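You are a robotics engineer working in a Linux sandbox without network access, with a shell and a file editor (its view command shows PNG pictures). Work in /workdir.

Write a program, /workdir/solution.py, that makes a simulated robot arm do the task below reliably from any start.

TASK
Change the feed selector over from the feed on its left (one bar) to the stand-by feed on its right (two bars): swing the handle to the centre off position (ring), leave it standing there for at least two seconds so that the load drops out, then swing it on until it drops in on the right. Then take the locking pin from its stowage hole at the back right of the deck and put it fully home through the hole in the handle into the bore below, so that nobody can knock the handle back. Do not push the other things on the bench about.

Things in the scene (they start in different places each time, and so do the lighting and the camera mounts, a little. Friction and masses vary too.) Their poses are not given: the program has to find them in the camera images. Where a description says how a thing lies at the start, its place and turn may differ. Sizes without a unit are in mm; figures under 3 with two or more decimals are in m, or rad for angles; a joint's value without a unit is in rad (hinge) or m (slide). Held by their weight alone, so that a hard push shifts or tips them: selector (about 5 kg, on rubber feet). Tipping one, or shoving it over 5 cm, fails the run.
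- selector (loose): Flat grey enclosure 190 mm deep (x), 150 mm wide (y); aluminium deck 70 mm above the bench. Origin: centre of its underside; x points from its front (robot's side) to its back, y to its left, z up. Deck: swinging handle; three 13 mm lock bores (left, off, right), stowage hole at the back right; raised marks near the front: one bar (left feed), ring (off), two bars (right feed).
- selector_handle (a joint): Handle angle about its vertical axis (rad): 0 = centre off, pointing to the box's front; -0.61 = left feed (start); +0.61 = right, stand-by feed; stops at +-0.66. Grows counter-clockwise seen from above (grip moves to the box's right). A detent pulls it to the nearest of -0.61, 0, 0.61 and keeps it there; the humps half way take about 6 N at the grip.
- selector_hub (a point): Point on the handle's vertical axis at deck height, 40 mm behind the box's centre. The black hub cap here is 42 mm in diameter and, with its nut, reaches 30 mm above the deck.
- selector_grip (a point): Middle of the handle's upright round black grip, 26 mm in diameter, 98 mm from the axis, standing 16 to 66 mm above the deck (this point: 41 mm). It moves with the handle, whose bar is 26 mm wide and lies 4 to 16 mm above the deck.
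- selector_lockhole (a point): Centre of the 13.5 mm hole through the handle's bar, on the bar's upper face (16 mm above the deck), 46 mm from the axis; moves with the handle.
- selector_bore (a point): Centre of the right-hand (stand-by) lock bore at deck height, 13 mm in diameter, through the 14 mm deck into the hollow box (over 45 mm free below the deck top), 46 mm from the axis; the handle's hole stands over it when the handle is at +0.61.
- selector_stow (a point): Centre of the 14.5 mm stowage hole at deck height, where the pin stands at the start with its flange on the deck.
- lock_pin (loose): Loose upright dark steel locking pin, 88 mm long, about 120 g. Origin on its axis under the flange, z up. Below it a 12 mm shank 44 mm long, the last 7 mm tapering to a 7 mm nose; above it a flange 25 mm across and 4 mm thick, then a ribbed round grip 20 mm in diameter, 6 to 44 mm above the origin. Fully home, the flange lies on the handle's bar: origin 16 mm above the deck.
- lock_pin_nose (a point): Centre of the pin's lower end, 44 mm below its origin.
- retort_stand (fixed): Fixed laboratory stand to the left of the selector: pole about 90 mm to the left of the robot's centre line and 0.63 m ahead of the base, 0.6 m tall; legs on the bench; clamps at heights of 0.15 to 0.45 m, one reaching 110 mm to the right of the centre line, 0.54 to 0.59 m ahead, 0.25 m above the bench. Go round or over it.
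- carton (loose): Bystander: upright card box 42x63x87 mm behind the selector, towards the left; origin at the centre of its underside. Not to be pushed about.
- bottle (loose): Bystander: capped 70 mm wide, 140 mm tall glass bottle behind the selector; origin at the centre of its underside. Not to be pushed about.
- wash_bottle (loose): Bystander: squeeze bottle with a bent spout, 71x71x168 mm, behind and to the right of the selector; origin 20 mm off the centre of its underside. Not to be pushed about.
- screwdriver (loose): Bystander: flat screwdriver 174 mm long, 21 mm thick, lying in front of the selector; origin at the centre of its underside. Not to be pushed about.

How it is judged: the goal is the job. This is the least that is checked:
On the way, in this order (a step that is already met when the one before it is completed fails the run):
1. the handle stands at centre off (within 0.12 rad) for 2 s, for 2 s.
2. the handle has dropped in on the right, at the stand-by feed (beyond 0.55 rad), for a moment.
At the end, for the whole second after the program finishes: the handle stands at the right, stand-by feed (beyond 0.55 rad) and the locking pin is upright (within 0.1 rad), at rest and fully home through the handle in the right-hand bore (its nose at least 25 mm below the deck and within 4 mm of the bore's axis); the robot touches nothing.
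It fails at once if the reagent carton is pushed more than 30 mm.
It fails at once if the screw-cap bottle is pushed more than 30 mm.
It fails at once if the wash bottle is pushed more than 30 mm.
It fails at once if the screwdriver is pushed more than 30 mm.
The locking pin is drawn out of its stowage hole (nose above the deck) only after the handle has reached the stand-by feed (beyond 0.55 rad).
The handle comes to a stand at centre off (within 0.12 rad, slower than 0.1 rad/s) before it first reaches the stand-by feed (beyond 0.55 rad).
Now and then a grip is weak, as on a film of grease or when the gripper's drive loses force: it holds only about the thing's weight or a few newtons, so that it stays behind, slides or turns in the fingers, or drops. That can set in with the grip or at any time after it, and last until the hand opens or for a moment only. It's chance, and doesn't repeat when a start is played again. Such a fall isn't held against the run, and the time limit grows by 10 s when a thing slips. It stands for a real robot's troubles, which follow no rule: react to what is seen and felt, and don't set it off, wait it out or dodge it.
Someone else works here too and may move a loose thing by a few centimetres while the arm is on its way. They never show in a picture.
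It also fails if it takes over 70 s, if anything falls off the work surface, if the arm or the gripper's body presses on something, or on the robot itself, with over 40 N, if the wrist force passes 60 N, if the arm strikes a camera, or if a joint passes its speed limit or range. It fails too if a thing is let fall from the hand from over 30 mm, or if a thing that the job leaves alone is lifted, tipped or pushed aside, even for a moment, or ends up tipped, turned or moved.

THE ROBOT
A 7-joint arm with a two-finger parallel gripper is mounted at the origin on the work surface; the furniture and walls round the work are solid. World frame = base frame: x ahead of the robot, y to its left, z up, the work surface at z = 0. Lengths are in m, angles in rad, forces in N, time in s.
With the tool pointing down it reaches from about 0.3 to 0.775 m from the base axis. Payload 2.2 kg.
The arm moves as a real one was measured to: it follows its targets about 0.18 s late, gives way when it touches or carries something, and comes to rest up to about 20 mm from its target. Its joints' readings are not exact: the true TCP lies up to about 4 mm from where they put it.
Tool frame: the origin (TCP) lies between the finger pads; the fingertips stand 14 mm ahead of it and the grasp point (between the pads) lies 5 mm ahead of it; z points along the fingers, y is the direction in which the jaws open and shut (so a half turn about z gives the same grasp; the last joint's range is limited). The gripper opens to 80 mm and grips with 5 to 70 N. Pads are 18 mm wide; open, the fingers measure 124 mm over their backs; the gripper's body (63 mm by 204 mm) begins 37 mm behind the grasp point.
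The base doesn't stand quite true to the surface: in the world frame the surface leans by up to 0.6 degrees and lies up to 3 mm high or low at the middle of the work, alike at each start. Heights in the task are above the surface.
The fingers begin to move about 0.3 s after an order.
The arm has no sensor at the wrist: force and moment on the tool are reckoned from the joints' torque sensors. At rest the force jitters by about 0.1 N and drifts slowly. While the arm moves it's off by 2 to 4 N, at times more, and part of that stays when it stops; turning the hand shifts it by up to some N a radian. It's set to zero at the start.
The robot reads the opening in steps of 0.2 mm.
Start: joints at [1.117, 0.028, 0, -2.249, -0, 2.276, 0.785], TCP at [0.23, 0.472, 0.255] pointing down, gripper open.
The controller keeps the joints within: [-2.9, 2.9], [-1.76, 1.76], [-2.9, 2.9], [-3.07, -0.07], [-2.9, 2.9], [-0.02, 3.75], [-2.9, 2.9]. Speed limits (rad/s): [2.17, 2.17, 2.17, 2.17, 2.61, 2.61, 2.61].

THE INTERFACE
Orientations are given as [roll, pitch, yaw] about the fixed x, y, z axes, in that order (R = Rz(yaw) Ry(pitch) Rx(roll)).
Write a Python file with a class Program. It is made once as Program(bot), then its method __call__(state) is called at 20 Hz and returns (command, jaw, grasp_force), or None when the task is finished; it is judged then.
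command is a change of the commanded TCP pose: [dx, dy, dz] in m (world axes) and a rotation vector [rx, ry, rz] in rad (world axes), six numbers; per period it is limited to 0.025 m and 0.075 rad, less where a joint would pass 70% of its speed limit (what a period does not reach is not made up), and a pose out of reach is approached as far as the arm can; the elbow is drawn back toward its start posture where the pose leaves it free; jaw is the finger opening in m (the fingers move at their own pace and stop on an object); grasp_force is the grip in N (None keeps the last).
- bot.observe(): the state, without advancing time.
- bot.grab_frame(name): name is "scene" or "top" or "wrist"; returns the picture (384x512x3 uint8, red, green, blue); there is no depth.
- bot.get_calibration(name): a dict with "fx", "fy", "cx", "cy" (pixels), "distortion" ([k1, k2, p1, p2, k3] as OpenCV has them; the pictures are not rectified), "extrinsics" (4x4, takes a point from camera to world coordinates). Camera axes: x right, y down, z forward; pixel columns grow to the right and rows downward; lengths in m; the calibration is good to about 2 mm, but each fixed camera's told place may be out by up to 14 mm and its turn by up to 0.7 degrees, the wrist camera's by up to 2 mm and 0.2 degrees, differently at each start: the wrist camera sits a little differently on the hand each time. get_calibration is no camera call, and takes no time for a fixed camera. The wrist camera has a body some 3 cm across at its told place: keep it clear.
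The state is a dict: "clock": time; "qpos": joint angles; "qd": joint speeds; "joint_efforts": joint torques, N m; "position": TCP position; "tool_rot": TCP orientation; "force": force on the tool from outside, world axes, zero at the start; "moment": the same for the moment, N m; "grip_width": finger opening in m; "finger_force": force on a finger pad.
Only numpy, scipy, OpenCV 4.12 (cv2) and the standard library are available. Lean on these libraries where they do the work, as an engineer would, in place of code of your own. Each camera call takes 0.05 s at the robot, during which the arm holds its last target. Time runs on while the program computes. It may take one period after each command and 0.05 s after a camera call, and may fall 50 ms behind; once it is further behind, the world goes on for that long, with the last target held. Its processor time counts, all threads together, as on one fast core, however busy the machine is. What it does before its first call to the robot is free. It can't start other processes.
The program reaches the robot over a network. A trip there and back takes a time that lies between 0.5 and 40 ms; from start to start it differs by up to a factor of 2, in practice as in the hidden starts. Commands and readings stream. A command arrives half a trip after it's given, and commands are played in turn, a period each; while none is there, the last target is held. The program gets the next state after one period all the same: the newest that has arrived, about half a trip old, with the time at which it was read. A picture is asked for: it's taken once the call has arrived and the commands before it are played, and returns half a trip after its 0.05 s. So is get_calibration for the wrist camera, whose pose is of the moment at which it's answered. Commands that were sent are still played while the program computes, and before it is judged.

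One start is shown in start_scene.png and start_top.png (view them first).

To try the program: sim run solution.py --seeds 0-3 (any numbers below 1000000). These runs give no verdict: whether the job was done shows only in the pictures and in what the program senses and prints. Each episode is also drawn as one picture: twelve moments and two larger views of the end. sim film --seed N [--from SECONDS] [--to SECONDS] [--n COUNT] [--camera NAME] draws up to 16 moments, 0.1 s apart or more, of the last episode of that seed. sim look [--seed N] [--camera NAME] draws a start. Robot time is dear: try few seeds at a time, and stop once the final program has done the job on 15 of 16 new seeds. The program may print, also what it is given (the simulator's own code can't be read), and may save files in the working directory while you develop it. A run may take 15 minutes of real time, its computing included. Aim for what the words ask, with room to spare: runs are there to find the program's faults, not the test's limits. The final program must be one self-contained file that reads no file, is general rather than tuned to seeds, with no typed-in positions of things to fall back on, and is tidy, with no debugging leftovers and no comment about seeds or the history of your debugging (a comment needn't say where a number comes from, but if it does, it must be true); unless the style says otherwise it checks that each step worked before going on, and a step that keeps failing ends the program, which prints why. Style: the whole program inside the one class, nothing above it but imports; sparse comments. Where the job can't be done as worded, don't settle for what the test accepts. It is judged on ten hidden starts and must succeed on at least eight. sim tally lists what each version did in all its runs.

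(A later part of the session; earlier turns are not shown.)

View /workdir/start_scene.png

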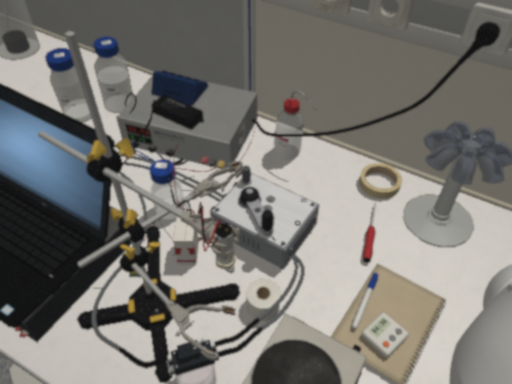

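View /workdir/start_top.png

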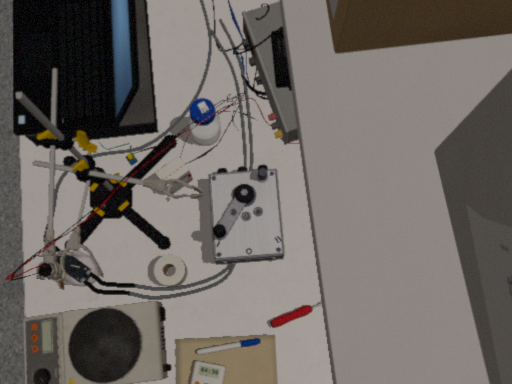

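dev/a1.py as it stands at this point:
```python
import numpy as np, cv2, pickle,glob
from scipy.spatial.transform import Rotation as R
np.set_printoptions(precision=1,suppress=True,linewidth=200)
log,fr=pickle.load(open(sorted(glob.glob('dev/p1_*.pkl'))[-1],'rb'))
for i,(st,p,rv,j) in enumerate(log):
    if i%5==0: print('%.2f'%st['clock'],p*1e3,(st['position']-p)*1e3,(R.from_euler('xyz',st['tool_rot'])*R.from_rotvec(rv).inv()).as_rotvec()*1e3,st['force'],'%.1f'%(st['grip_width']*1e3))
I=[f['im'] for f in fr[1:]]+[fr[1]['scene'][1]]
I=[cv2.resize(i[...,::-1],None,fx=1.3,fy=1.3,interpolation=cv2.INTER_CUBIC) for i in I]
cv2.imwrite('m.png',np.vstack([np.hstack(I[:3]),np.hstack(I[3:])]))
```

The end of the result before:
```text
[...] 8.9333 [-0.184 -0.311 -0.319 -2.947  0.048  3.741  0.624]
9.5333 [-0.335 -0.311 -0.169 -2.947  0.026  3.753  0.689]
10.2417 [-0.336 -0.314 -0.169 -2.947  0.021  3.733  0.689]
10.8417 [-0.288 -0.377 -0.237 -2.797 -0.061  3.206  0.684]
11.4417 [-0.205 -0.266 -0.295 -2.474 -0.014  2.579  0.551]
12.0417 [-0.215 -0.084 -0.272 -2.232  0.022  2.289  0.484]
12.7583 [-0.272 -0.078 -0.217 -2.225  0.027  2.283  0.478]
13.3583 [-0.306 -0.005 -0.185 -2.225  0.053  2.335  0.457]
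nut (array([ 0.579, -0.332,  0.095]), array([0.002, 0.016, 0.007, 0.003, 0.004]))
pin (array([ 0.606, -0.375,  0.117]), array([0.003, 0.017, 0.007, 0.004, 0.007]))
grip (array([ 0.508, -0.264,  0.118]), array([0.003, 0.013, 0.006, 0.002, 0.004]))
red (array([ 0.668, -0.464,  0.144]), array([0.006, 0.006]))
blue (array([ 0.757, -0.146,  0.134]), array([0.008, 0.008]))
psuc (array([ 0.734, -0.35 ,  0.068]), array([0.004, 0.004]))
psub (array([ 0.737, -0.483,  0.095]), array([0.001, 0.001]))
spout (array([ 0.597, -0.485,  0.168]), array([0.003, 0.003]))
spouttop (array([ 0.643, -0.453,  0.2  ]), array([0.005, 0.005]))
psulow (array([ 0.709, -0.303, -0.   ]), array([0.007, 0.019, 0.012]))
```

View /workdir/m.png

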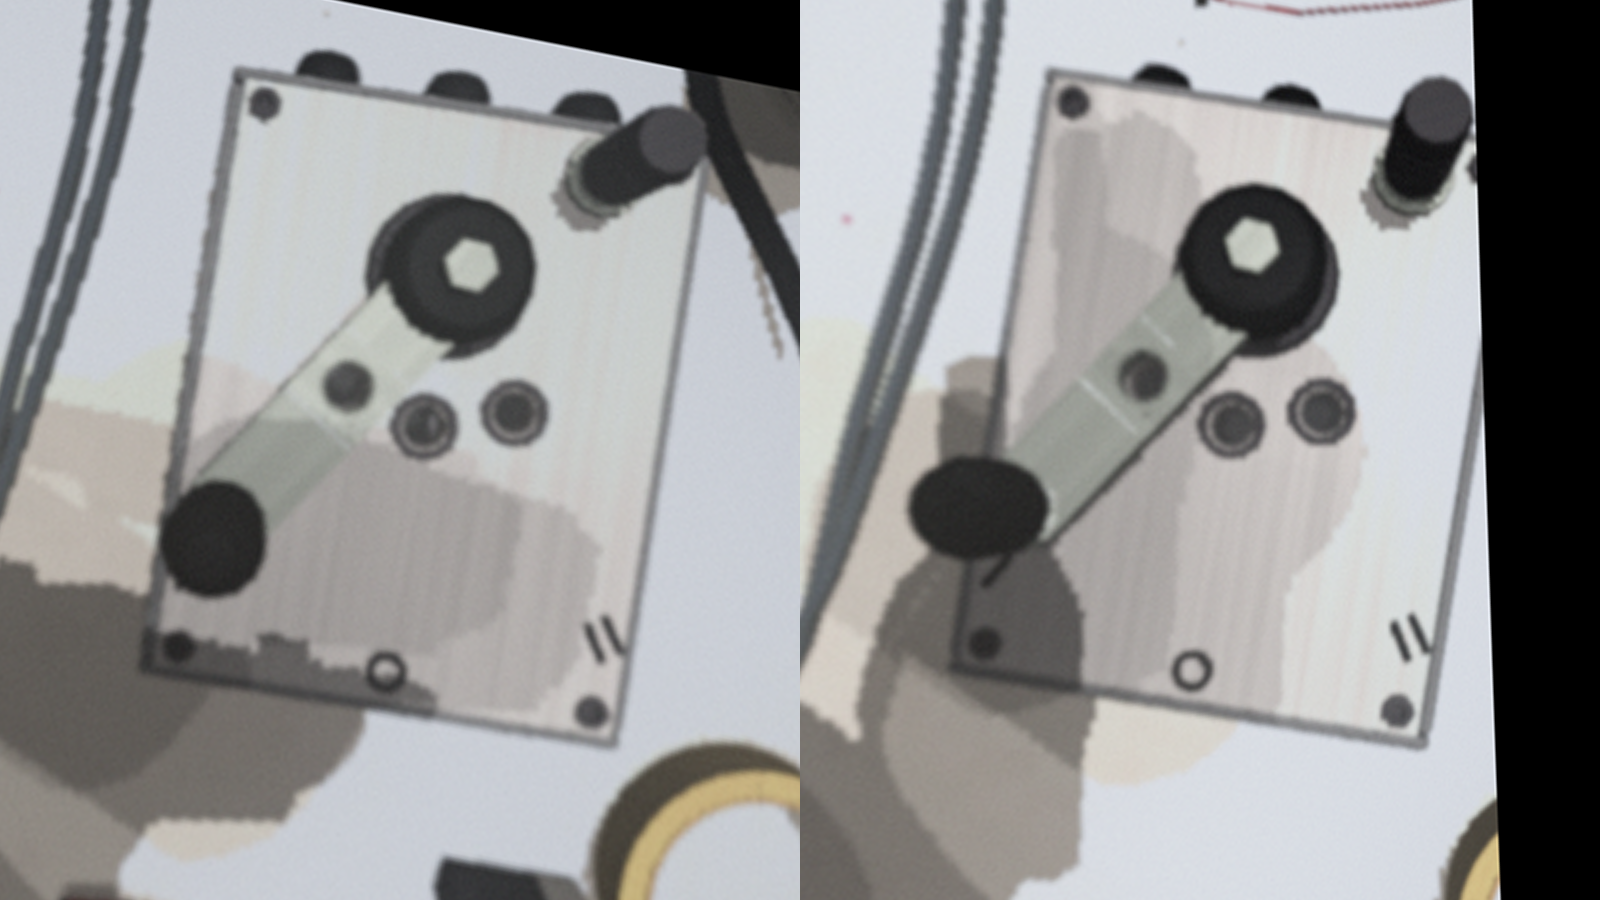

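```bash
cd /workdir; cat > dev/a3.py <<'E'
exec(open('dev/a2.py').read().split('out=[]')[0].replace('print(','(lambda *a:0)('))
from scipy.signal import lfilter
P=np.array([l[0]['position'] for l in log])[:130];C=np.array([l[1] for l in log])[:130]
for d in range(4):
  for a in (.2,.25,.3,.35,.4,.5,.7):
    X=np.vstack([C[:1]]*d+[C[:len(C)-d]])-C[0];Y=lfilter([a],[1,a-1],X,axis=0)+C[0]
    e=P-Y;v=np.gradient(P,axis=0);s=v/np.maximum(np.linalg.norm(v,axis=1,keepdims=True),1e-3)
    print(d,a,round(np.sqrt(((e+.004*s)**2).mean())*1e3,2),end=' | ')
  print()
def bp(c,u,v,z):
    E=c['extrinsics'];r=E[:3,:3]@[(u-c['cx'])/c['fx'],(v-c['cy'])/c['fy'],1];return E[:3,3]+r*(z-E[2,3])/r[2]
for p in [(395,130),(991,314),(1739,111),(420,612),(900,615)]:
    c,uv=o(*p);print(bp(c,*uv,.1))
for p in [(545,100),(635,440),(1905,100),(1922,400),(645,600)]:
    c,uv=o(*p);print('wall',bp(c,*uv,.0))
for p in [(1062,203)]:
    c,uv=o(*p);print('red',bp(c,*uv,.135))
c=fr[1]['scene'][0]
for uv in [(400,25),(500,70),(300,5),(485,33)]:
    print([bp(c,*uv,z) for z in (.3,.35,.4,.45)])
for uv in [(1075,20),(1330,125),(1040,5)]:
    c,uv=o(*uv);E=c['extrinsics'];r=E[:3,:3]@[(uv[0]-c['cx'])/c['fx'],(uv[1]-c['cy'])/c['fy'],1];print([E[:3,3]+r*(y-E[1,3])/r[1] for y in (-.46,-.52)])
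E
python3 dev/a3.py
```

```text
0 0.2 6.77 | 0 0.25 9.82 | 0 0.3 12.58 | 0 0.35 14.72 | 0 0.4 16.39 | 0 0.5 18.78 | 0 0.7 21.56 | 
1 0.2 5.62 | 1 0.25 6.06 | 1 0.3 8.17 | 1 0.35 10.1 | 1 0.4 11.67 | 1 0.5 13.99 | 1 0.7 16.72 | 
2 0.2 8.07 | 2 0.25 5.07 | 2 0.3 4.94 | 2 0.35 6.05 | 2 0.4 7.3 | 2 0.5 9.37 | 2 0.7 11.97 | 
3 0.2 12.11 | 3 0.25 7.98 | 3 0.3 5.62 | 3 0.35 4.58 | 3 0.4 4.5 | 3 0.5 5.46 | 3 0.7 7.52 | 
[ 0.576 -0.333  0.1  ]
[ 0.58  -0.315  0.1  ]
[ 0.576 -0.338  0.1  ]
[ 0.577 -0.334  0.1  ]
[ 0.577 -0.336  0.1  ]
wall [ 0.612 -0.537  0.   ]
wall [ 0.222 -0.535  0.   ]
wall [ 0.566 -0.542  0.   ]
wall [ 0.195 -0.535  0.   ]
wall [ 0.559 -0.552  0.   ]
red [ 0.684 -0.479  0.135]
[array([ 0.436, -0.655,  0.3  ]), array([ 0.416, -0.563,  0.35 ]), array([ 0.397, -0.47 ,  0.4  ]), array([ 0.377, -0.377,  0.45 ])]
[array([ 0.202, -0.579,  0.3  ]), array([ 0.203, -0.493,  0.35 ]), array([ 0.204, -0.407,  0.4  ]), array([ 0.204, -0.321,  0.45 ])]
[array([ 0.677, -0.631,  0.3  ]), array([ 0.636, -0.541,  0.35 ]), array([ 0.596, -0.45 ,  0.4  ]), array([ 0.555, -0.36 ,  0.45 ])]
[array([ 0.26 , -0.712,  0.3  ]), array([ 0.256, -0.614,  0.35 ]), array([ 0.251, -0.517,  0.4  ]), array([ 0.247, -0.419,  0.45 ])]
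[array([ 0.69 , -0.46 ,  0.363]), array([ 0.768, -0.52 ,  0.343])]
[array([ 0.448, -0.46 ,  0.36 ]), array([ 0.468, -0.52 ,  0.34 ])]
[array([ 0.756, -0.46 ,  0.364]), array([ 0.85 , -0.52 ,  0.344])]
```

```bash
cd /workdir; cat > dev/a4.py <<'E'
exec(open('dev/a2.py').read().split('out=[]')[0].replace('print(','(lambda *a:0)('))
out=[]
for k in (1,2,3):
    print(fr[k]['c']['extrinsics'],fr[k]['st']['position'],fr[k]['st']['tool_rot'])
    g=np.mgrid[0:600,0:600]*.0007
    P=np.stack([.75-g[0],-.10-g[1],0*g[0]+.07],-1)
    m=proj(fr[k]['c'],P).astype('f4');out.append(cv2.remap(fr[k]['im'],m,None,cv2.INTER_CUBIC)[...,::-1])
cv2.imwrite('m.png',np.hstack(out))
E
python3 dev/a4.py
```

View /workdir/m.png

```text
[[-0.208 -0.975  0.078  0.464]
 [-0.978  0.208 -0.013 -0.258]
 [-0.004 -0.079 -0.997  0.397]
 [ 0.     0.     0.     1.   ]] [ 0.435 -0.244  0.299] [-3.137 -0.4   -0.212]
[[-0.458 -0.632  0.625  0.367]
 [-0.889  0.307 -0.34  -0.212]
 [ 0.023 -0.712 -0.702  0.445]
 [ 0.     0.     0.     1.   ]] [ 0.405 -0.226  0.35 ] [ 3.09  -1.112 -0.43 ]
[[-0.196 -0.964 -0.178  0.532]
 [-0.981  0.194  0.033 -0.269]
 [ 0.003  0.181 -0.983  0.408]
 [ 0.     0.     0.     1.   ]] [ 0.478 -0.251  0.322] [ 3.138 -0.139 -0.198]
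```

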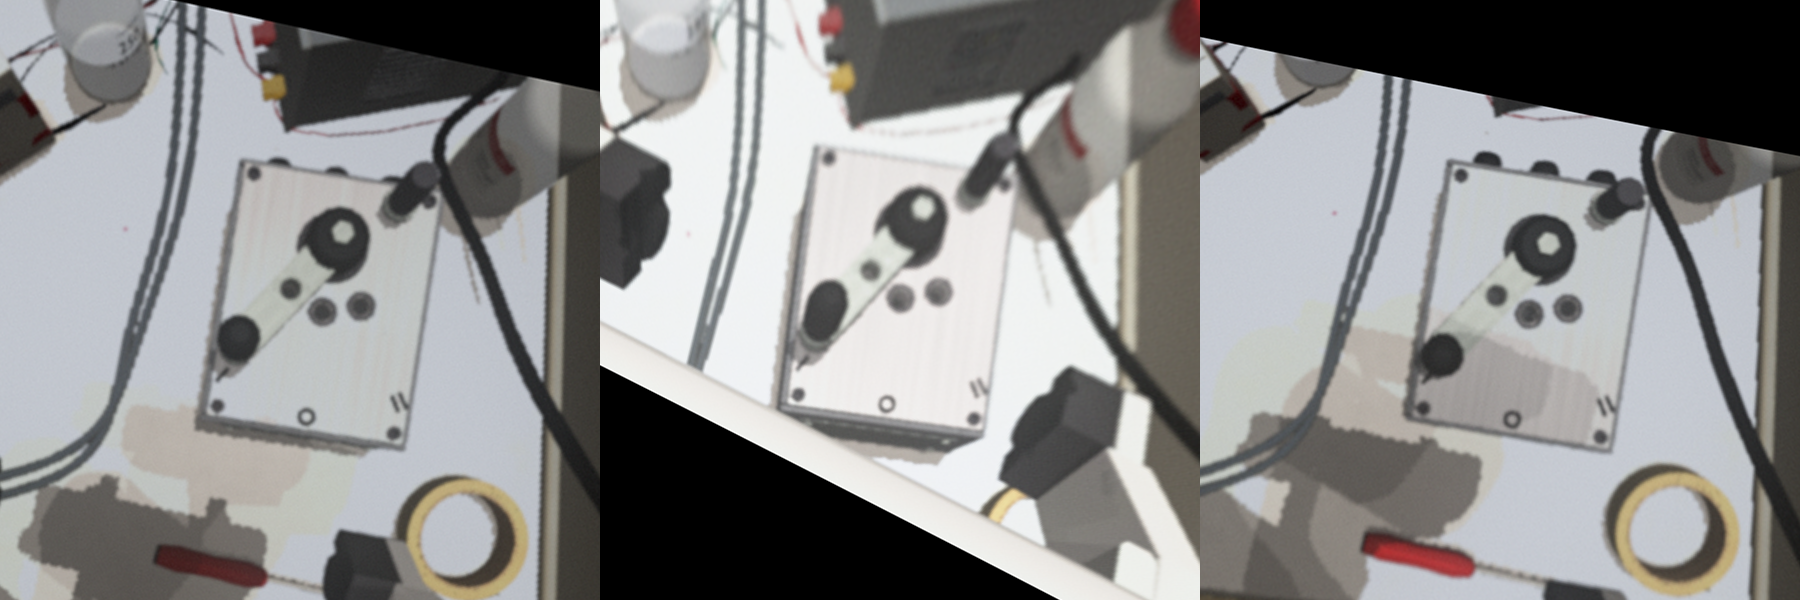

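```bash
cd /workdir; cat > dev/a5.py <<'E'
exec(open('dev/a2.py').read().split('out=[]')[0].replace('print(','(lambda *a:0)('))
np.set_printoptions(precision=4)
for f in fr:
    st=f['st'];T=np.eye(4);T[:3,:3]=R.from_euler('xyz',st['tool_rot']).as_matrix();T[:3,3]=st['position']
    X=np.linalg.inv(T)@f['c']['extrinsics'];print(st['clock'],X[:3,3],R.from_matrix(X[:3,:3]).as_rotvec(),st['qd'],st['qpos'])
def fk(q):
    a=[0,0,0,.0825,-.0825,0,.088];d=[.333,0,.316,0,.384,0,0];al=np.array([0,-1,1,1,-1,1,1])*np.pi/2
    T=np.eye(4)
    for i in range(7):
        A=np.eye(4);A[:3,:3]=R.from_euler('XZ',[al[i],q[i]]).as_matrix();A[:3,3]=[a[i],-d[i]*np.sin(al[i]),d[i]*np.cos(al[i])];T=T@A
    return T
for f in fr:
    st=f['st'];T=fk(st['qpos']);print(T[:3,:3].T@(st['position']-T[:3,3]),(R.from_matrix(T[:3,:3]).inv()*R.from_euler('xyz',st['tool_rot'])).as_rotvec())
E
python3 dev/a5.py; sim film --seed 16 --from 8.8 --to 10.3 --n 12 --camera wrist
```

```text
0.0917 [ 0.0676  0.0071 -0.0778] [-0.2517 -0.2519  1.5556] [ 0.0016 -0.0002 -0.0011 -0.0006  0.0005  0.0012 -0.0007] [ 1.1169  0.0323  0.0001 -2.2493  0.      2.2766  0.7854]
6.8667 [ 0.0676  0.0071 -0.0778] [-0.2517 -0.2519  1.5556] [-0.0781  0.0088  0.0818 -0.0011  0.0423  0.0008 -0.0298] [-0.1943 -0.2558 -0.3355 -2.5647  0.1046  2.6995  0.3748]
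9.8417 [ 0.0676  0.0071 -0.0778] [-0.2517 -0.2519  1.5556] [-0.      0.0001  0.0002  0.0008  0.001   0.0003 -0.0003] [-0.3354 -0.3111 -0.1688 -2.9468  0.0259  3.7533  0.6889]
12.6583 [ 0.0676  0.0071 -0.0778] [-0.2517 -0.2519  1.5556] [-0.071  -0.0014  0.0719 -0.0017  0.0046 -0.0021 -0.005 ] [-0.267  -0.0776 -0.2223 -2.2249  0.0261  2.2828  0.4778]
14.4667 [ 0.0676  0.0071 -0.0778] [-0.2517 -0.2519  1.5556] [-0.0411 -0.0005  0.0426  0.0009 -0.0003  0.001   0.0001] [-0.3661  0.101  -0.1239 -2.2243  0.0765  2.4316  0.438 ]
31.2833 [ 0.0676  0.0071 -0.0778] [-0.2517 -0.2519  1.5556] [-0.0156  0.0005  0.0155 -0.0008  0.0004  0.0023  0.0013] [-0.456   0.1954 -0.0433 -2.0315  0.0812  2.2165  1.7714]
[-0.     -0.      0.2056] [ 0.     -0.     -0.7854]
[-0.     -0.      0.2056] [ 0.     -0.     -0.7854]
[-0.     -0.      0.2056] [ 0.     -0.     -0.7854]
[-0.     -0.      0.2056] [ 0.     -0.     -0.7854]
[-0.     -0.      0.2056] [ 0.     -0.     -0.7854]
[-0.     -0.      0.2056] [ 0.     -0.     -0.7854]
picture: /workdir/pics/part_0_16.png
```

View /workdir/pics/part_0_16.png

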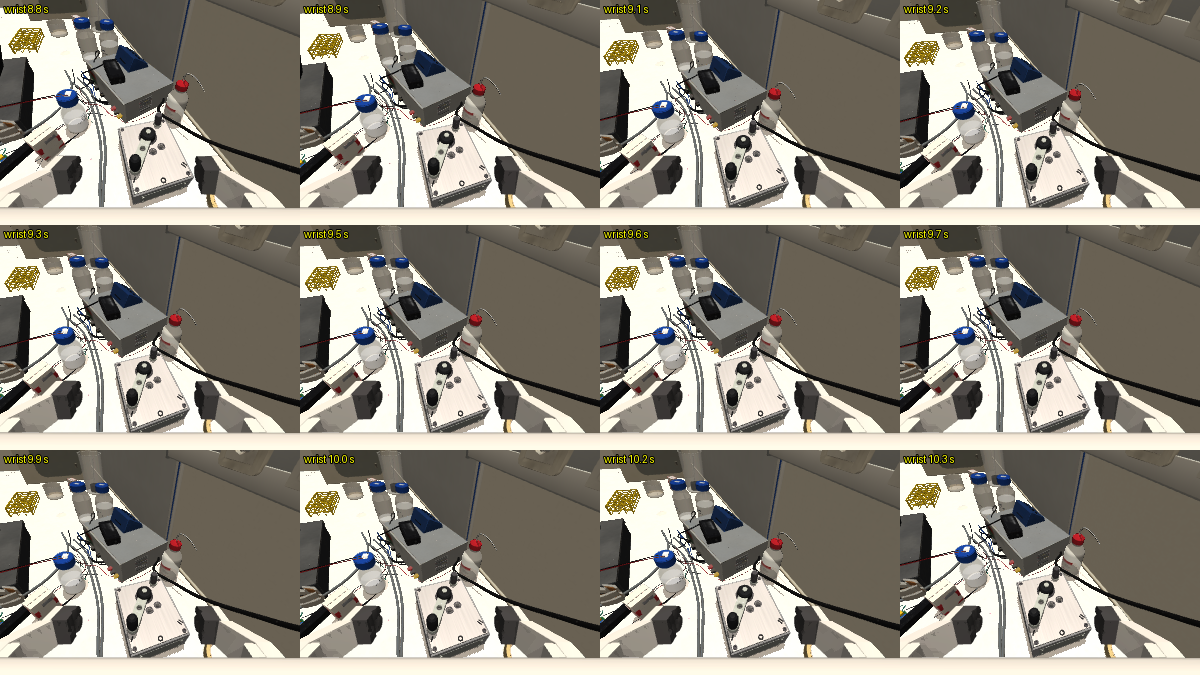

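```bash
cd /workdir; cat > dev/a6.py <<'E'
exec(open('dev/a2.py').read().split('out=[]')[0].replace('print(','(lambda *a:0)('))
np.set_printoptions(precision=4)
from scipy.optimize import least_squares
def templ(bands,res):
    n=int(bands[-1][0]/res);r=np.hypot(*np.mgrid[-n:n+1,-n:n+1])*res
    t=np.zeros_like(r)
    for rr,v in bands[::-1]: w=np.clip((rr-r)/res+.5,0,1);t=t*(1-w)+v*w
    m=r<=bands[-1][0];t=(t-t[m].mean())*m
    return t.astype('f4'),m.astype('f4')
S=[(4.7,0),(8,1)];B=[(9.8,0),(12.5,1)]
F=[((83,63,0),S),((-83,63,0),S),((-83,-63,0),S),((-80,0,0),[(3.8,1),(6.2,0),(9,1)]),((-6,0,0),B),((2.3,-26.35,0),B),((40,0,30),[(7.5,1),(14,0)]),((2.3,26.35,16),[(6.75,0),(11,1)])]
init={1:(.536,-.327),2:(.54,-.31),3:(.536,-.331),4:(.537,-.328),5:(.537,-.329)}
for k in range(1,6):
    c=fr[k]['c'];g=cv2.cvtColor(fr[k]['im'],cv2.COLOR_RGB2GRAY).astype('f4');Rb=R.from_euler('z',-.157 if k!=2 else -.135);uv=[];ss=[]
    for p,b in F:
        W=Rb.apply(np.array(p)*1e-3)+[*init[k],.07];t,m=templ(b,.25);n=len(t)//2+28
        G=np.mgrid[-n:n+1,-n:n+1]*.00025;P=W+np.stack([G[0],G[1],0*G[0]],-1)
        im=cv2.remap(g,proj(c,P).astype('f4'),None,cv2.INTER_LINEAR);s=cv2.matchTemplate(im,t,cv2.TM_CCOEFF_NORMED,mask=m)
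        i,j=np.unravel_index(s.argmax(),s.shape);uv.append(proj(c,W+np.array([i-28,j-28,0])*.00025));ss.append(s.max())
    uv=np.array(uv);X=np.array([f[0] for f in F])*1e-3
    r=least_squares(lambda x:(proj(c,R.from_rotvec(x[3:]).apply(X)+x[:3])-uv).ravel(),[*init[k],.07,0,0,-.15],loss='soft_l1',f_scale=.5)
    print(k,r.x,np.round(ss,2),np.abs(r.fun).max())
E
python3 dev/a6.py
```

```text
1 [ 0.5383 -0.3269  0.0674  0.0076 -0.0013 -0.154 ] [0.87 0.84 0.86 0.84 0.91 0.91 0.94 0.93] 0.6478662417978853
2 [ 0.5482 -0.3117  0.0668  0.0233 -0.011  -0.1282] [0.64 0.81 0.8  0.83 0.89 0.89 0.89 0.91] 0.27466107478670665
3 [ 0.5361 -0.3313  0.0684 -0.0045  0.0123 -0.1613] [0.88 0.81 0.87 0.81 0.91 0.91 0.94 0.92] 0.4354305362169839
4 [ 0.5377 -0.3284  0.0682  0.0078  0.0146 -0.1563] [0.9  0.62 0.89 0.62 0.91 0.92 0.93 0.93] 0.4112575633143365
5 [ 0.5386 -0.3302  0.0681 -0.0011  0.0089 -0.1599] [0.9  0.89 0.91 0.88 0.91 0.91 0.93 0.92] 0.9627341941665577
```

```bash
cd /workdir; cat > solution.py <<'E'
import itertools

import cv2
import numpy as np
from scipy.optimize import least_squares
from scipy.spatial.transform import Rotation


class Program:
    """Swings the feed selector from left through off to right, then locks it with the pin."""

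    class Failed(Exception):
        pass

    DT = 0.05
    UP = np.array([0.0, 0.0, 1.0])

    # Selector frame: origin at the middle of the deck's top face.
    DECK = 0.070
    HUB = np.array([0.040, 0.0, 0.0])
    STOW = np.array([0.074, -0.038, 0.0])
    FEED, HOLE_ARM, GRIP_ARM, BAR_TOP, GRIP_TOP = 0.61, 0.046, 0.098, 0.016, 0.066
    PIN_HALF = 0.044
    PIN_HOLD = 0.023
    GRASP_POINT = np.array([0.0, 0.0, 0.005])

    # Round marks, as bands of (outer radius, brightness).
    SCREW = ((0.0047, 0), (0.008, 1))
    RING = ((0.0038, 1), (0.0062, 0), (0.009, 1))
    BORE = ((0.0098, 0), (0.0125, 1))
    NUT = ((0.0075, 1), (0.014, 0))
    HOLE = ((0.00675, 0), (0.011, 1))
    MARKS = (((0.083, 0.063, 0), SCREW), ((0.083, -0.063, 0), SCREW),
             ((-0.083, 0.063, 0), SCREW), ((-0.083, -0.063, 0), SCREW),
             ((-0.080, 0, 0), RING), ((0.040, 0, 0.030), NUT), ((-0.006, 0, 0), BORE),
             ((0.0023, 0.02635, 0), BORE), ((0.0023, -0.02635, 0), BORE))

    # The hand as boxes in the tool frame: (centre, half size).
    HAND = np.array([[[0, 0, -0.009], [0.010, 0.038, 0.023]],
                     [[0, 0, -0.069], [0.032, 0.102, 0.037]],
                     [[0.055, 0.005, -0.080], [0.030, 0.020, 0.017]],
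                     [[0, 0, -0.135], [0.046, 0.080, 0.030]],
                     [[0, 0, -0.220], [0.060, 0.060, 0.055]]])
    WALL_Y = -0.53
    SURVEY = np.array([0.43, -0.26, 0.30])

    def __init__(self, bot):
        self.bot = bot
        self.state = bot.observe()
        self.calib = bot.get_calibration("wrist")
        self.hand_eye = np.linalg.inv(self.tool_pose()) @ self.calib["extrinsics"]
        self.lens = np.array([[self.calib["fx"], 0, self.calib["cx"]],
                              [0, self.calib["fy"], self.calib["cy"]], [0, 0, 1]])
        self.goal = self.sent = self.lagged = self.reading()
        self.history = [self.goal] * 3
        self.trim = np.zeros(6)
        self.trimming = np.ones(6)
        self.jaw, self.grip_force = 0.08, 40.0
        self.box = None
        self.bottles = {}
        self.steps = self.job()

    def __call__(self, state):
        self.state = state
        try:
            next(self.steps)
        except StopIteration:
            return None
        except self.Failed as why:
            print(f"Stopped at {state['clock']:.1f} s: {why}")
            return None
        return self.servo(), self.jaw, self.grip_force

    # ---- motion; poses are (position, Rotation) ----

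    def reading(self):
        return np.array(self.state["position"]), Rotation.from_euler("xyz", self.state["tool_rot"])

    def tool_pose(self):
        return self.matrix(*self.reading())

    @staticmethod
    def matrix(position, rotation):
        pose = np.eye(4)
        pose[:3, :3], pose[:3, 3] = rotation.as_matrix(), position
        return pose

    @staticmethod
    def apply(pose, points):
        return np.asarray(points) @ pose[:3, :3].T + pose[:3, 3]

    @staticmethod
    def gap(a, b):
        return np.r_[b[0] - a[0], (b[1] * a[1].inv()).as_rotvec()]

    @staticmethod
    def shifted(pose, step):
        return pose[0] + step[:3], Rotation.from_rotvec(step[3:]) * pose[1]

    @staticmethod
    def attitude(yaw, lean):
        """Fingers down, camera side towards yaw, wrist leaning away from that side."""
        return Rotation.from_euler("xyz", [np.pi, -lean, yaw])

    def pads_at(self, point, rotation):
        return point - rotation.apply(self.GRASP_POINT), rotation

    def servo(self):
        """Follow the goal, trimming out the arm's error against a model of its lag."""
        step = 0.4 * self.gap(self.lagged, self.history.pop(0))
        self.lagged = self.shifted(self.lagged, step)
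        self.history.append(self.goal)
        error = self.gap(self.reading(), self.lagged)
        pace = np.linalg.norm(step * [1, 1, 1, 0.2, 0.2, 0.2]) / self.DT
        gain = np.interp(pace, [0.04, 0.12], [1.0, 0.15])
        error[:3] += np.clip(error[:3], -0.001, 0.001)
        self.trim += gain * self.trimming * error * np.repeat([0.11, 0.07], 3)
        limit = np.repeat([0.035, 0.12], 3)
        self.trim = np.clip(self.trim, -limit, limit)
        command = self.gap(self.sent, self.shifted(self.goal, self.trim))
        command /= max(1, np.linalg.norm(command[:3]) / 0.024, np.linalg.norm(command[3:]) / 0.07)
        self.sent = self.shifted(self.sent, command)
        return command

    def wait(self, seconds):
        for _ in range(round(seconds / self.DT)):
            yield

    def follow(self, path, seconds, max_force=20.0):
        """Run along path(0..1); on meeting max_force stop there and return False."""
        count = max(1, int(np.ceil(seconds / self.DT)))
        rest = np.array(self.state["force"])
        for u in np.linspace(0, 1, count + 1)[1:]:
            self.goal = path(u * u * (3 - 2 * u))
            yield
            if np.linalg.norm(self.state["force"] - rest) > max_force:
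                self.goal = self.reading()
                return False
        return True

    def move(self, pose, speed=0.15, max_force=20.0):
        start, step = self.goal, self.gap(self.goal, pose)
        seconds = 0.15 + max(np.linalg.norm(step[:3]) / speed, np.linalg.norm(step[3:]) / 0.75)
        return (yield from self.follow(lambda u: self.shifted(start, u * step), seconds, max_force))

    def travel(self, pose, speed=0.15):
        if not (yield from self.move(pose, speed, 25.0)):
            raise self.Failed("the arm ran into something")

    def rise(self, height, speed=0.08):
        yield from self.travel((self.goal[0] + height * self.UP, self.goal[1]), speed)

    def settle(self, tolerance, timeout=1.5):
        for _ in range(round(timeout / self.DT)):
            before = self.reading()
            yield
            drift = self.gap(before, self.reading()) * [1, 1, 1, 0.1, 0.1, 0.1]
            error = self.gap(self.reading(), self.goal) * [1, 1, 1, 0.1, 0.1, 0.1]
            if np.linalg.norm(error) < tolerance and np.linalg.norm(drift) < 0.00035:
                return

    def set_jaw(self, opening):
        self.jaw = opening
        yield from self.wait(0.4)
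        for _ in range(30):
            before = self.state["grip_width"]
            yield from self.wait(0.1)
            if abs(self.state["grip_width"] - before) < 0.0005:
                return

    # ---- vision ----

    def snap(self):
        self.picture = self.bot.grab_frame("wrist")
        self.camera = np.array(self.bot.get_calibration("wrist")["extrinsics"])
        self.hand = self.camera @ np.linalg.inv(self.hand_eye)
        self.shade = np.log(cv2.cvtColor(self.picture, cv2.COLOR_RGB2GRAY) + np.float32(20))

    def project(self, pose, points):
        """Pixels of points given in the frame pose."""
        seen = self.apply(np.linalg.inv(self.camera) @ pose, points)
        flat = seen[..., :2] / np.maximum(seen[..., 2:], 0.01)
        flat *= 1 + self.calib["distortion"][0] * np.minimum((flat ** 2).sum(-1, keepdims=True), 4)
        return flat * self.lens[[0, 1], [0, 1]] + self.lens[:2, 2]

    def back_project(self, pixel, height):
        flat = cv2.undistortPoints(np.float64([[pixel]]), self.lens, np.array(self.calib["distortion"]))
        ray = self.camera[:3, :3] @ np.r_[flat.ravel(), 1]
        return self.camera[:3, 3] + ray * (height - self.camera[2, 3]) / ray[2]

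    def sample(self, pixels):
        return cv2.remap(self.shade, pixels.astype(np.float32), None, cv2.INTER_LINEAR,
                         borderMode=cv2.BORDER_REPLICATE)

    def match(self, pose, centre, bands, reach, cell):
        """Correlation with a round mark over a level square about centre."""
        rim, span = int(bands[-1][0] / cell), round(reach / cell)
        radius = np.hypot(*np.mgrid[-rim:rim + 1, -rim:rim + 1]) * cell
        mark = np.full_like(radius, bands[-1][1])
        for edge, value in bands[-2::-1]:
            mark += (value - mark) * np.clip((edge - radius) / cell + 0.5, 0, 1)
        disc = (radius <= bands[-1][0]).astype(np.float32)
        mark = (mark - np.average(mark, weights=disc)) * disc
        disc /= disc.sum()
        mark /= np.linalg.norm(mark) / np.sqrt(disc.max())
        x, y = np.mgrid[-rim - span:rim + span + 1, -rim - span:rim + span + 1] * cell
        view = self.sample(self.project(pose, np.dstack([x, y, 0 * x]) + centre))
        view -= view.mean()
        spread = cv2.filter2D(view ** 2, -1, disc) - cv2.filter2D(view, -1, disc) ** 2
        score = cv2.filter2D(view, -1, mark) / np.sqrt(np.maximum(spread, 0) + 0.07 ** 2)
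        return score[rim:-rim, rim:-rim]

    def spot(self, pose, centre, bands, reach=0.006, cell=0.0004):
        """Where a round mark lies near centre, and how well it matches."""
        score = self.match(pose, centre, bands, reach, cell)
        i, j = np.unravel_index(score.argmax(), score.shape)
        if not (0 < i < len(score) - 1 and 0 < j < len(score) - 1):
            return np.array(centre), 0.0
        peak = [k + 0.5 * (a - c) / min(a - 2 * b + c, -1e-9) - len(score) // 2
                for k, (a, b, c) in ((i, score[i - 1:i + 2, j]), (j, score[i, j - 1:j + 2]))]
        return centre + np.r_[peak, 0] * cell, score[i, j]

    def search_selector(self):
        """Let the deck's marks vote for the selector's place and turn."""
        cell, border = 0.00125, 90
        middle = self.back_project(self.lens[:2, 2], self.DECK)
        if self.box is not None:
            middle = self.box[:3, 3]
        maps = {}
        for point, bands in self.MARKS:
            if bands not in maps:
                score = self.match(np.eye(4), middle + point[2] * self.UP, bands, 0.29, cell)
                maps[bands] = cv2.dilate(np.maximum(score, 0) ** 2, np.ones((3, 3)))
        size, best = len(score) - 2 * border, (-1.0,)
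        for yaw in np.arange(-0.9, 0.7, 0.025):
            turn, votes = Rotation.from_euler("z", yaw), 0
            for point, bands in self.MARKS:
                i, j = np.rint(turn.apply(point)[:2] / cell).astype(int) + border
                votes = votes + maps[bands][i:i + size, j:j + size]
            if votes.max() > best[0]:
                place = np.array(np.unravel_index(votes.argmax(), votes.shape)) - size // 2
                best = votes.max(), middle + np.r_[place, 0] * cell, turn
        return self.matrix(*best[1:])

    def fit_selector(self, guess):
        """Refine the selector's pose on its marks; None unless enough of them agree."""
        found = [(point, *self.spot(guess, np.array(point), bands)) for point, bands in self.MARKS]
        found = [(point, self.project(guess, seen)) for point, seen, score in found if score > 0.62]
        yaw = np.arctan2(guess[1, 0], guess[0, 0])

        def pose(x):
            return self.matrix(x[:3], Rotation.from_euler("xyz", x[3:]))

        while len(found) >= 4:
            points, pixels = map(np.array, zip(*found))
            fit = least_squares(
                lambda x: np.r_[(self.project(pose(x), points) - pixels).ravel() / 0.4,
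                                (x[2] - self.DECK) / 0.005, x[3:5] / 0.01],
                np.r_[guess[:3, 3], 0, 0, yaw], method="lm")
            misses = 0.4 * np.linalg.norm(fit.fun[:-3].reshape(-1, 2), axis=1)
            if misses.max() < 1.3:
                self.agreed = len(found)
                return pose(fit.x)
            found.pop(misses.argmax())
        return None

    def look(self):
        """Take a picture and update the selector's pose; False if it is not made out."""
        self.snap()
        box = None if self.box is None else self.fit_selector(self.box)
        if box is None:
            box = self.fit_selector(self.search_selector())
        if box is not None:
            self.box = box
        return box is not None

    def on_handle(self, angle, arm, height):
        return self.HUB + [-arm * np.cos(angle), -arm * np.sin(angle), height]

    def handle_angle(self):
        """Handle angle in the last picture, from its hole and black grip; None if unclear."""
        angles = np.arange(-0.7, 0.71, 0.05)
        grips = np.array([[self.on_handle(a + side, self.GRIP_ARM, height) for side in (-0.08, 0, 0.08)
                           for height in (0.03, 0.045, 0.06)] for a in angles])
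        shade = self.sample(self.project(self.box, grips)).mean(1)
        best = 0.6, None
        for angle in angles[shade < shade.min() + 0.15]:
            hole, score = self.spot(self.box, self.on_handle(angle, self.HOLE_ARM, self.BAR_TOP),
                                    self.HOLE, 0.004)
            arm = (self.HUB - hole)[:2]
            if score > best[0] and abs(np.linalg.norm(arm) - self.HOLE_ARM) < 0.003:
                best = score, np.arctan2(arm[1], arm[0])
        return best[1]

    def find_bottles(self):
        """Note where the red and the blue cap stand."""
        hue, saturation, value = cv2.split(cv2.cvtColor(self.picture, cv2.COLOR_RGB2HSV))
        vivid = (saturation > 130) & (value > 35)
        for name, colour, height, width in (("wash", (hue < 8) | (hue > 170), 0.133, 0.028),
                                            ("glass", abs(hue - 112.0) < 12, 0.130, 0.048)):
            mask = cv2.morphologyEx(np.uint8(vivid & colour), cv2.MORPH_OPEN, np.ones((5, 5)))
            mask = cv2.morphologyEx(mask, cv2.MORPH_CLOSE, np.ones((7, 7)))
            _, _, stats, centres = cv2.connectedComponentsWithStats(mask)
            caps = []
            for area, pixel in zip(stats[1:, cv2.CC_STAT_AREA], centres[1:]):
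                cap = self.back_project(pixel, height)
                depth = self.apply(np.linalg.inv(self.camera), cap)[2]
                size = np.sqrt(area) * depth / self.calib["fx"] / width
                behind = cap - self.box[:3, 3]
                right = cap[1] < -0.3
                if 0.5 < size < 1.5 and behind[0] > 0 and right == (name == "wash"):
                    caps.append((np.linalg.norm(behind), tuple(cap)))
            if caps:
                self.bottles[name] = np.array(min(caps)[1])

    # ---- clearance ----

    def obstacles(self, with_selector):
        """Spheres as rows of x, y, z, radius, wanted clearance, weight."""
        rows = [[*p, 0.02, 0.03, 1] for end in (0.545, 0.585)
                for p in np.linspace([0.61, 0.04, 0.25], [end, -0.10, 0.255], 6)]
        rows += [[x, self.WALL_Y, z, 0, 0.03, 1] for x in np.arange(0.3, 0.75, 0.03) for z in (0.15, 0.22)]
        if "glass" in self.bottles:
            rows += [[*self.bottles["glass"][:2], z, r, 0.03, 1] for z, r in ((0.08, 0.037), (0.122, 0.03))]
        if "wash" in self.bottles:
            x, y, _ = self.bottles["wash"]
            rows += [[x, y, z, r, 0.03, 1] for z, r in ((0.09, 0.028), (0.125, 0.02), (0.155, 0.015))]
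            rows += [[x + r * np.cos(a), y + r * np.sin(a), z, 0.008, 0.02, 0.15]
                     for a in np.arange(1.6, 4.8, 0.3) for r, z in ((0.035, 0.162), (0.065, 0.15))]
        if with_selector:
            parts = [(self.on_handle(self.FEED, self.GRIP_ARM, z), 0.0135) for z in (0.03, 0.043, 0.056)]
            parts += [(self.HUB + [0.014 * np.cos(a), 0.014 * np.sin(a), 0.018], 0.008)
                      for a in np.arange(0, 6.2, 0.7)]
            rows += [[*self.apply(self.box, p), r, 0.012, 0.7] for p, r in parts]
        return np.array(rows)

    def crowding(self, poses, spheres):
        """How far the hand, at its worst, intrudes on the wanted clearances; 1 is touching."""
        positions = np.array([p for p, _ in poses])
        turns = np.array([r.as_matrix() for _, r in poses])
        local = (spheres[:, :3] - positions[:, None]) @ turns
        outside = np.abs(local[:, :, None] - self.HAND[:, 0]) - self.HAND[:, 1]
        distance = np.linalg.norm(np.maximum(outside, 0), axis=-1) + np.minimum(outside.max(-1), 0)
        short = np.maximum(1 - (distance.min(-1) - spheres[:, 3]) / spheres[:, 4], 0)
        return (short ** 2 * spheres[:, 5]).max(1)

    # ---- the job ----

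    def job(self):
        yield from self.go_round_stand()
        yield from self.survey()
        yield from self.change_over()
        yield from self.survey()
        yield from self.lock()

    def go_round_stand(self):
        start, rotation = self.goal
        bearing, radius = np.arctan2(start[1], start[0]), 0.30
        yaw = rotation.as_euler("xyz")[2]

        def arc(u):
            angle = bearing + u * (-0.45 - bearing)
            return (np.array([radius * np.cos(angle), radius * np.sin(angle), 0.32]),
                    self.attitude(yaw + u * (-0.3 - yaw), 0))

        yield from self.travel(arc(0), 0.22)
        if not (yield from self.follow(arc, 2.3, 25.0)):
            raise self.Failed("the arm ran into something on its way round the stand")

    def survey(self):
        for offset in ((0, 0, 0), (0, -0.04, 0.02), (-0.03, 0.03, 0.02)):
            yield from self.travel((self.SURVEY + offset, self.attitude(-0.3, 0.62)), 0.18)
            yield from self.settle(0.01)
            if self.look():
                self.find_bottles()
                return
        raise self.Failed("the selector is not to be seen")

    def box_yaw(self):
        return np.arctan2(self.box[1, 0], self.box[0, 0])

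    def hover(self, target, tolerance=0.003):
        """Go to target(), looking again until the selector is where it was last seen."""
        for _ in range(4):
            yield from self.travel(target())
            yield from self.settle(tolerance)
            if not self.look():
                return False
            if np.linalg.norm(target()[0] - self.goal[0]) < 0.006:
                return True
        return False

    def grip_pose(self, angle, height, lean):
        point = self.apply(self.box, self.on_handle(angle, self.GRIP_ARM, height))
        return self.pads_at(point, self.attitude(self.box_yaw(), lean))

    def change_over(self):
        rested = False
        for _ in range(3):
            angle = self.handle_angle()
            angle = -self.FEED if angle is None else angle
            spheres = self.obstacles(False)
            lean = min((0.4, 0.5, 0.6, 0.7), key=lambda lean: 0.05 * lean + self.crowding(
                [self.grip_pose(angle, h, lean) for h in (0.045, 0.075, 0.1, 0.14)], spheres).max())
            self.jaw = 0.06
            if (yield from self.hover(lambda: self.grip_pose(angle, 0.1, lean))):
                angle = yield from self.straddle(lean)
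                if angle is not None and not rested:
                    angle = yield from self.swing(angle, 0.0, lean)
                    rested = yield from self.rest_at_off(angle)
                if angle is not None and rested:
                    angle = yield from self.swing(angle, self.FEED, lean)
                yield from self.set_jaw(0.06)
                yield from self.travel((np.r_[self.goal[0][:2], self.DECK + 0.1], self.goal[1]), 0.1)
                if rested and angle is not None and angle > 0.57:
                    return
            yield from self.survey()
        raise self.Failed("the handle could not be changed over")

    def straddle(self, lean):
        """Lower the open fingers on either side of the grip; returns the handle angle."""
        angle = self.handle_angle()
        if angle is None:
            return None
        yield from self.travel(self.grip_pose(angle, 0.088, lean), 0.08)
        if not (yield from self.move(self.grip_pose(angle, 0.047, lean), 0.06, 12.0)):
            return None
        yield from self.settle(0.003)
        angle = self.handle_angle() if self.look() else None
        if angle is None or np.linalg.norm(self.grip_pose(angle, 0.047, lean)[0] - self.goal[0]) > 0.012:
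            return None
        yield from self.travel(self.grip_pose(angle, 0.047, lean), 0.05)
        return angle

    def swing(self, start, end, lean):
        """Lead the grip between loosely closed fingers, free it, and see where it stands."""
        yield from self.set_jaw(0.029)
        yield from self.follow(lambda u: self.grip_pose(start + u * (end - start), 0.047, lean),
                               0.4 + 2.2 * abs(end - start), 22.0)
        yield from self.settle(0.002, 1.0)
        yield from self.set_jaw(0.042)
        return self.handle_angle() if self.look() else None

    def rest_at_off(self, angle):
        if angle is None or abs(angle) > 0.08:
            return False
        yield from self.wait(2.3)
        angle = self.handle_angle() if self.look() else None
        return angle is not None and abs(angle) < 0.08

    def pin_pose(self, origin, yaw, lean):
        """Hand pose holding the upright pin with its origin at a point of the selector."""
        return self.pads_at(self.apply(self.box, origin + self.PIN_HOLD * self.UP), self.attitude(yaw, lean))

    def plan_pin(self):
        """The hand's turn at the stowage hole and at the bore, and its lean, with most room."""
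        spheres = self.obstacles(True)
        bore = self.on_handle(self.FEED, self.HOLE_ARM, 0)
        yaws = np.arange(-1.8, 1.61, 0.2)
        plans = []
        for lean in (0.0, 0.15, 0.3, 0.45):
            def cost(points):
                poses = [self.pin_pose(p, yaw, lean) for yaw in yaws for p in points]
                return self.crowding(poses, spheres).reshape(len(yaws), -1).max(1)

            take = cost([self.STOW + step for step in
                         ([0, 0, 0], [0, 0, 0.03], [0, 0, 0.065], [-0.04, -0.01, 0.09])])
            carry = cost([(self.STOW + bore) / 2 + [0, -0.008, 0.066]])
            put = cost([bore + h * self.UP for h in (self.BAR_TOP, 0.04, 0.07)])
            for i, j in itertools.product(range(len(yaws)), repeat=2):
                plans.append((take[i] + carry[(i + j) // 2] + put[j] + 0.1 * lean
                              + 0.12 * abs(yaws[i] - yaws[j]) + 0.02 * abs(yaws[i] + 0.3),
                              yaws[i], yaws[j], lean))
        return min(plans)

    def lock(self):
        cost, take_yaw, put_yaw, lean = self.plan_pin()
        print("plan", cost, take_yaw, put_yaw, lean, self.bottles)
        self.jaw = 0.04
        above = lambda: self.pin_pose(self.STOW + 0.048 * self.UP, take_yaw, lean)
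        yield from self.travel(((self.goal[0] + above()[0]) / 2 * [1, 0, 1] + [0, min(above()[0][1], -0.26), 0], above()[1]))
        if not (yield from self.hover(above)):
            raise self.Failed("no hover")
        yield from self.travel(self.pin_pose(self.STOW + 0.038 * self.UP, take_yaw, lean), 0.05)
        yield from self.move(self.pin_pose(self.STOW, take_yaw, lean), 0.05, 12)
        yield from self.settle(0.001)
        self.look()
        yield from self.set_jaw(0.0)
        self.look()
        yield from self.travel(self.pin_pose(self.STOW + 0.03 * self.UP, take_yaw, lean), 0.05)
        self.snap()
        yield from self.travel(self.pin_pose(self.STOW + 0.066 * self.UP, take_yaw, lean), 0.05)
        yield from self.settle(0.003)
        self.look()
        bore = self.on_handle(self.FEED, self.HOLE_ARM, 0)
        yield from self.travel(self.pin_pose((self.STOW + bore) / 2 + [0, -0.008, 0.068], (take_yaw + put_yaw) / 2, lean), 0.06)
        self.look()
        yield from self.travel(self.pin_pose(bore + 0.07 * self.UP, put_yaw, lean), 0.06)
        yield from self.settle(0.002)
        self.look()
        yield from self.travel(self.pin_pose(bore + 0.063 * self.UP, put_yaw, lean), 0.02)
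        yield from self.settle(0.0007)
        self.look()
        ok = yield from self.move(self.pin_pose(bore + 0.045 * self.UP, put_yaw, lean), 0.02, 12)
        self.trimming[:] = 0
        self.look()
        if ok:
            ok = yield from self.move(self.pin_pose(bore + 0.014 * self.UP, put_yaw, lean), 0.03, 15)
            yield from self.wait(0.4)
            self.look()
            yield from self.set_jaw(0.034)
            self.trimming[:] = 1
            self.look()
            yield from self.rise(0.055)
            yield from self.settle(0.004)
            self.look()
E
cat > dev/wrap.py <<'E'

import pickle as _pk, time as _tm
_Base=Program
class Program(_Base):
    def __init__(s,bot):
        s._log=[];s._fr=[];s._id=int(_tm.time()*10)%10**7
        super().__init__(bot)
    def snap(s):
        super().snap()
        s._fr.append(dict(t=s.state['clock'],im=s.picture,cam=s.camera,box=s.box,where=s._where(),st=s.state,pin=getattr(s,'pin',None)))
    def _where(s):
        g=s.steps;n=[]
        while g is not None: n.append(g.gi_code.co_name);g=g.gi_yieldfrom
        return '/'.join(n[1:])
    def look(s,*a):
        r=super().look(*a);s._fr[-1]['box']=s.box;s._fr[-1]['ok']=r
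        b=s.box
        if b is not None: print('%d %.1f look'%(len(s._fr)-1,s.state['clock']),r,s.agreed,np.round(b[:3,3]*1e3,1),np.round(Rotation.from_matrix(b[:3,:3]).as_euler('xyz'),3),'w %.1f'%(s.state['grip_width']*1e3)) if VERB else 0
        return r
    def handle_angle(s):
        a=super().handle_angle();print('   angle',a) if VERB else 0;return a
    def __call__(s,st):
        try: r=super().__call__(st)
        except Exception:
            import traceback;print(traceback.format_exc());r=None
        s._log.append(dict(st=st,goal=s.goal[0],lag=s.lagged[0],err=s.gap(s.reading(),s.lagged),trim=s.trim.copy(),where=s._where(),jaw=s.jaw))
        if r is None or st['clock']>69:
            _pk.dump(dict(log=s._log,fr=s._fr,calib=s.calib,he=s.hand_eye),open('/workdir/dev/runs/%d.pkl'%s._id,'wb'));print('saved',s._id)
            return None
        return r
VERB=1
E
mkdir -p dev/runs; cat > dev/go.sh <<'E'
cd /workdir; cat solution.py dev/wrap.py $2 > dev/try.py; sim run dev/try.py --seeds $1
E
cat > dev/t0.py <<'E'
import sys,pickle,glob,time,numpy as np;sys.path.insert(0,'.')
from solution import Program
log,fr=pickle.load(open(sorted(glob.glob('dev/p1_*.pkl'))[0],'rb'))
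class B:
    k=0
    def observe(s): return fr[s.k]['st']
    def get_calibration(s,n): return fr[s.k]['c']
    def grab_frame(s,n): return fr[s.k]['im']
b=B();p=Program(b)
for b.k in range(1,6):
    t=time.time();p.box=None;print(p.look(),time.time()-t,p.agreed,p.box[:3,3],p.handle_angle());p.find_bottles();print(p.bottles)
t=time.time();print(p.plan_pin(),time.time()-t)
E
python3 dev/t0.py
```

```text
True 0.23525524139404297 7 [ 0.53824898 -0.32694502  0.06747586] -0.6095917917857625
{}
True 0.2341017723083496 7 [ 0.54858943 -0.31176671  0.06717068] -0.6026239996960694
{'wash': array([ 0.68162463, -0.47679278,  0.133     ]), 'glass': array([ 0.7596352 , -0.14177428,  0.13      ])}
True 0.2317652702331543 7 [ 0.53604163 -0.33126933  0.06879498] -0.6117626557199373
{'wash': array([ 0.68162463, -0.47679278,  0.133     ]), 'glass': array([ 0.7596352 , -0.14177428,  0.13      ])}
True 0.22480511665344238 7 [ 0.53763706 -0.32835298  0.06869287] -0.6127522503420898
{'wash': array([ 0.68162463, -0.47679278,  0.133     ]), 'glass': array([ 0.7596352 , -0.14177428,  0.13      ])}
True 0.21956682205200195 8 [ 0.53840929 -0.33020555  0.06838989] -0.6053833678322776
{'wash': array([ 0.68162463, -0.47679278,  0.133     ]), 'glass': array([ 0.73337272, -0.1804814 ,  0.13      ])}
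(np.float64(0.19191003136378465), np.float64(-0.40000000000000036), np.float64(-4.440892098500626e-16), 0.0) 0.033796072006225586
```

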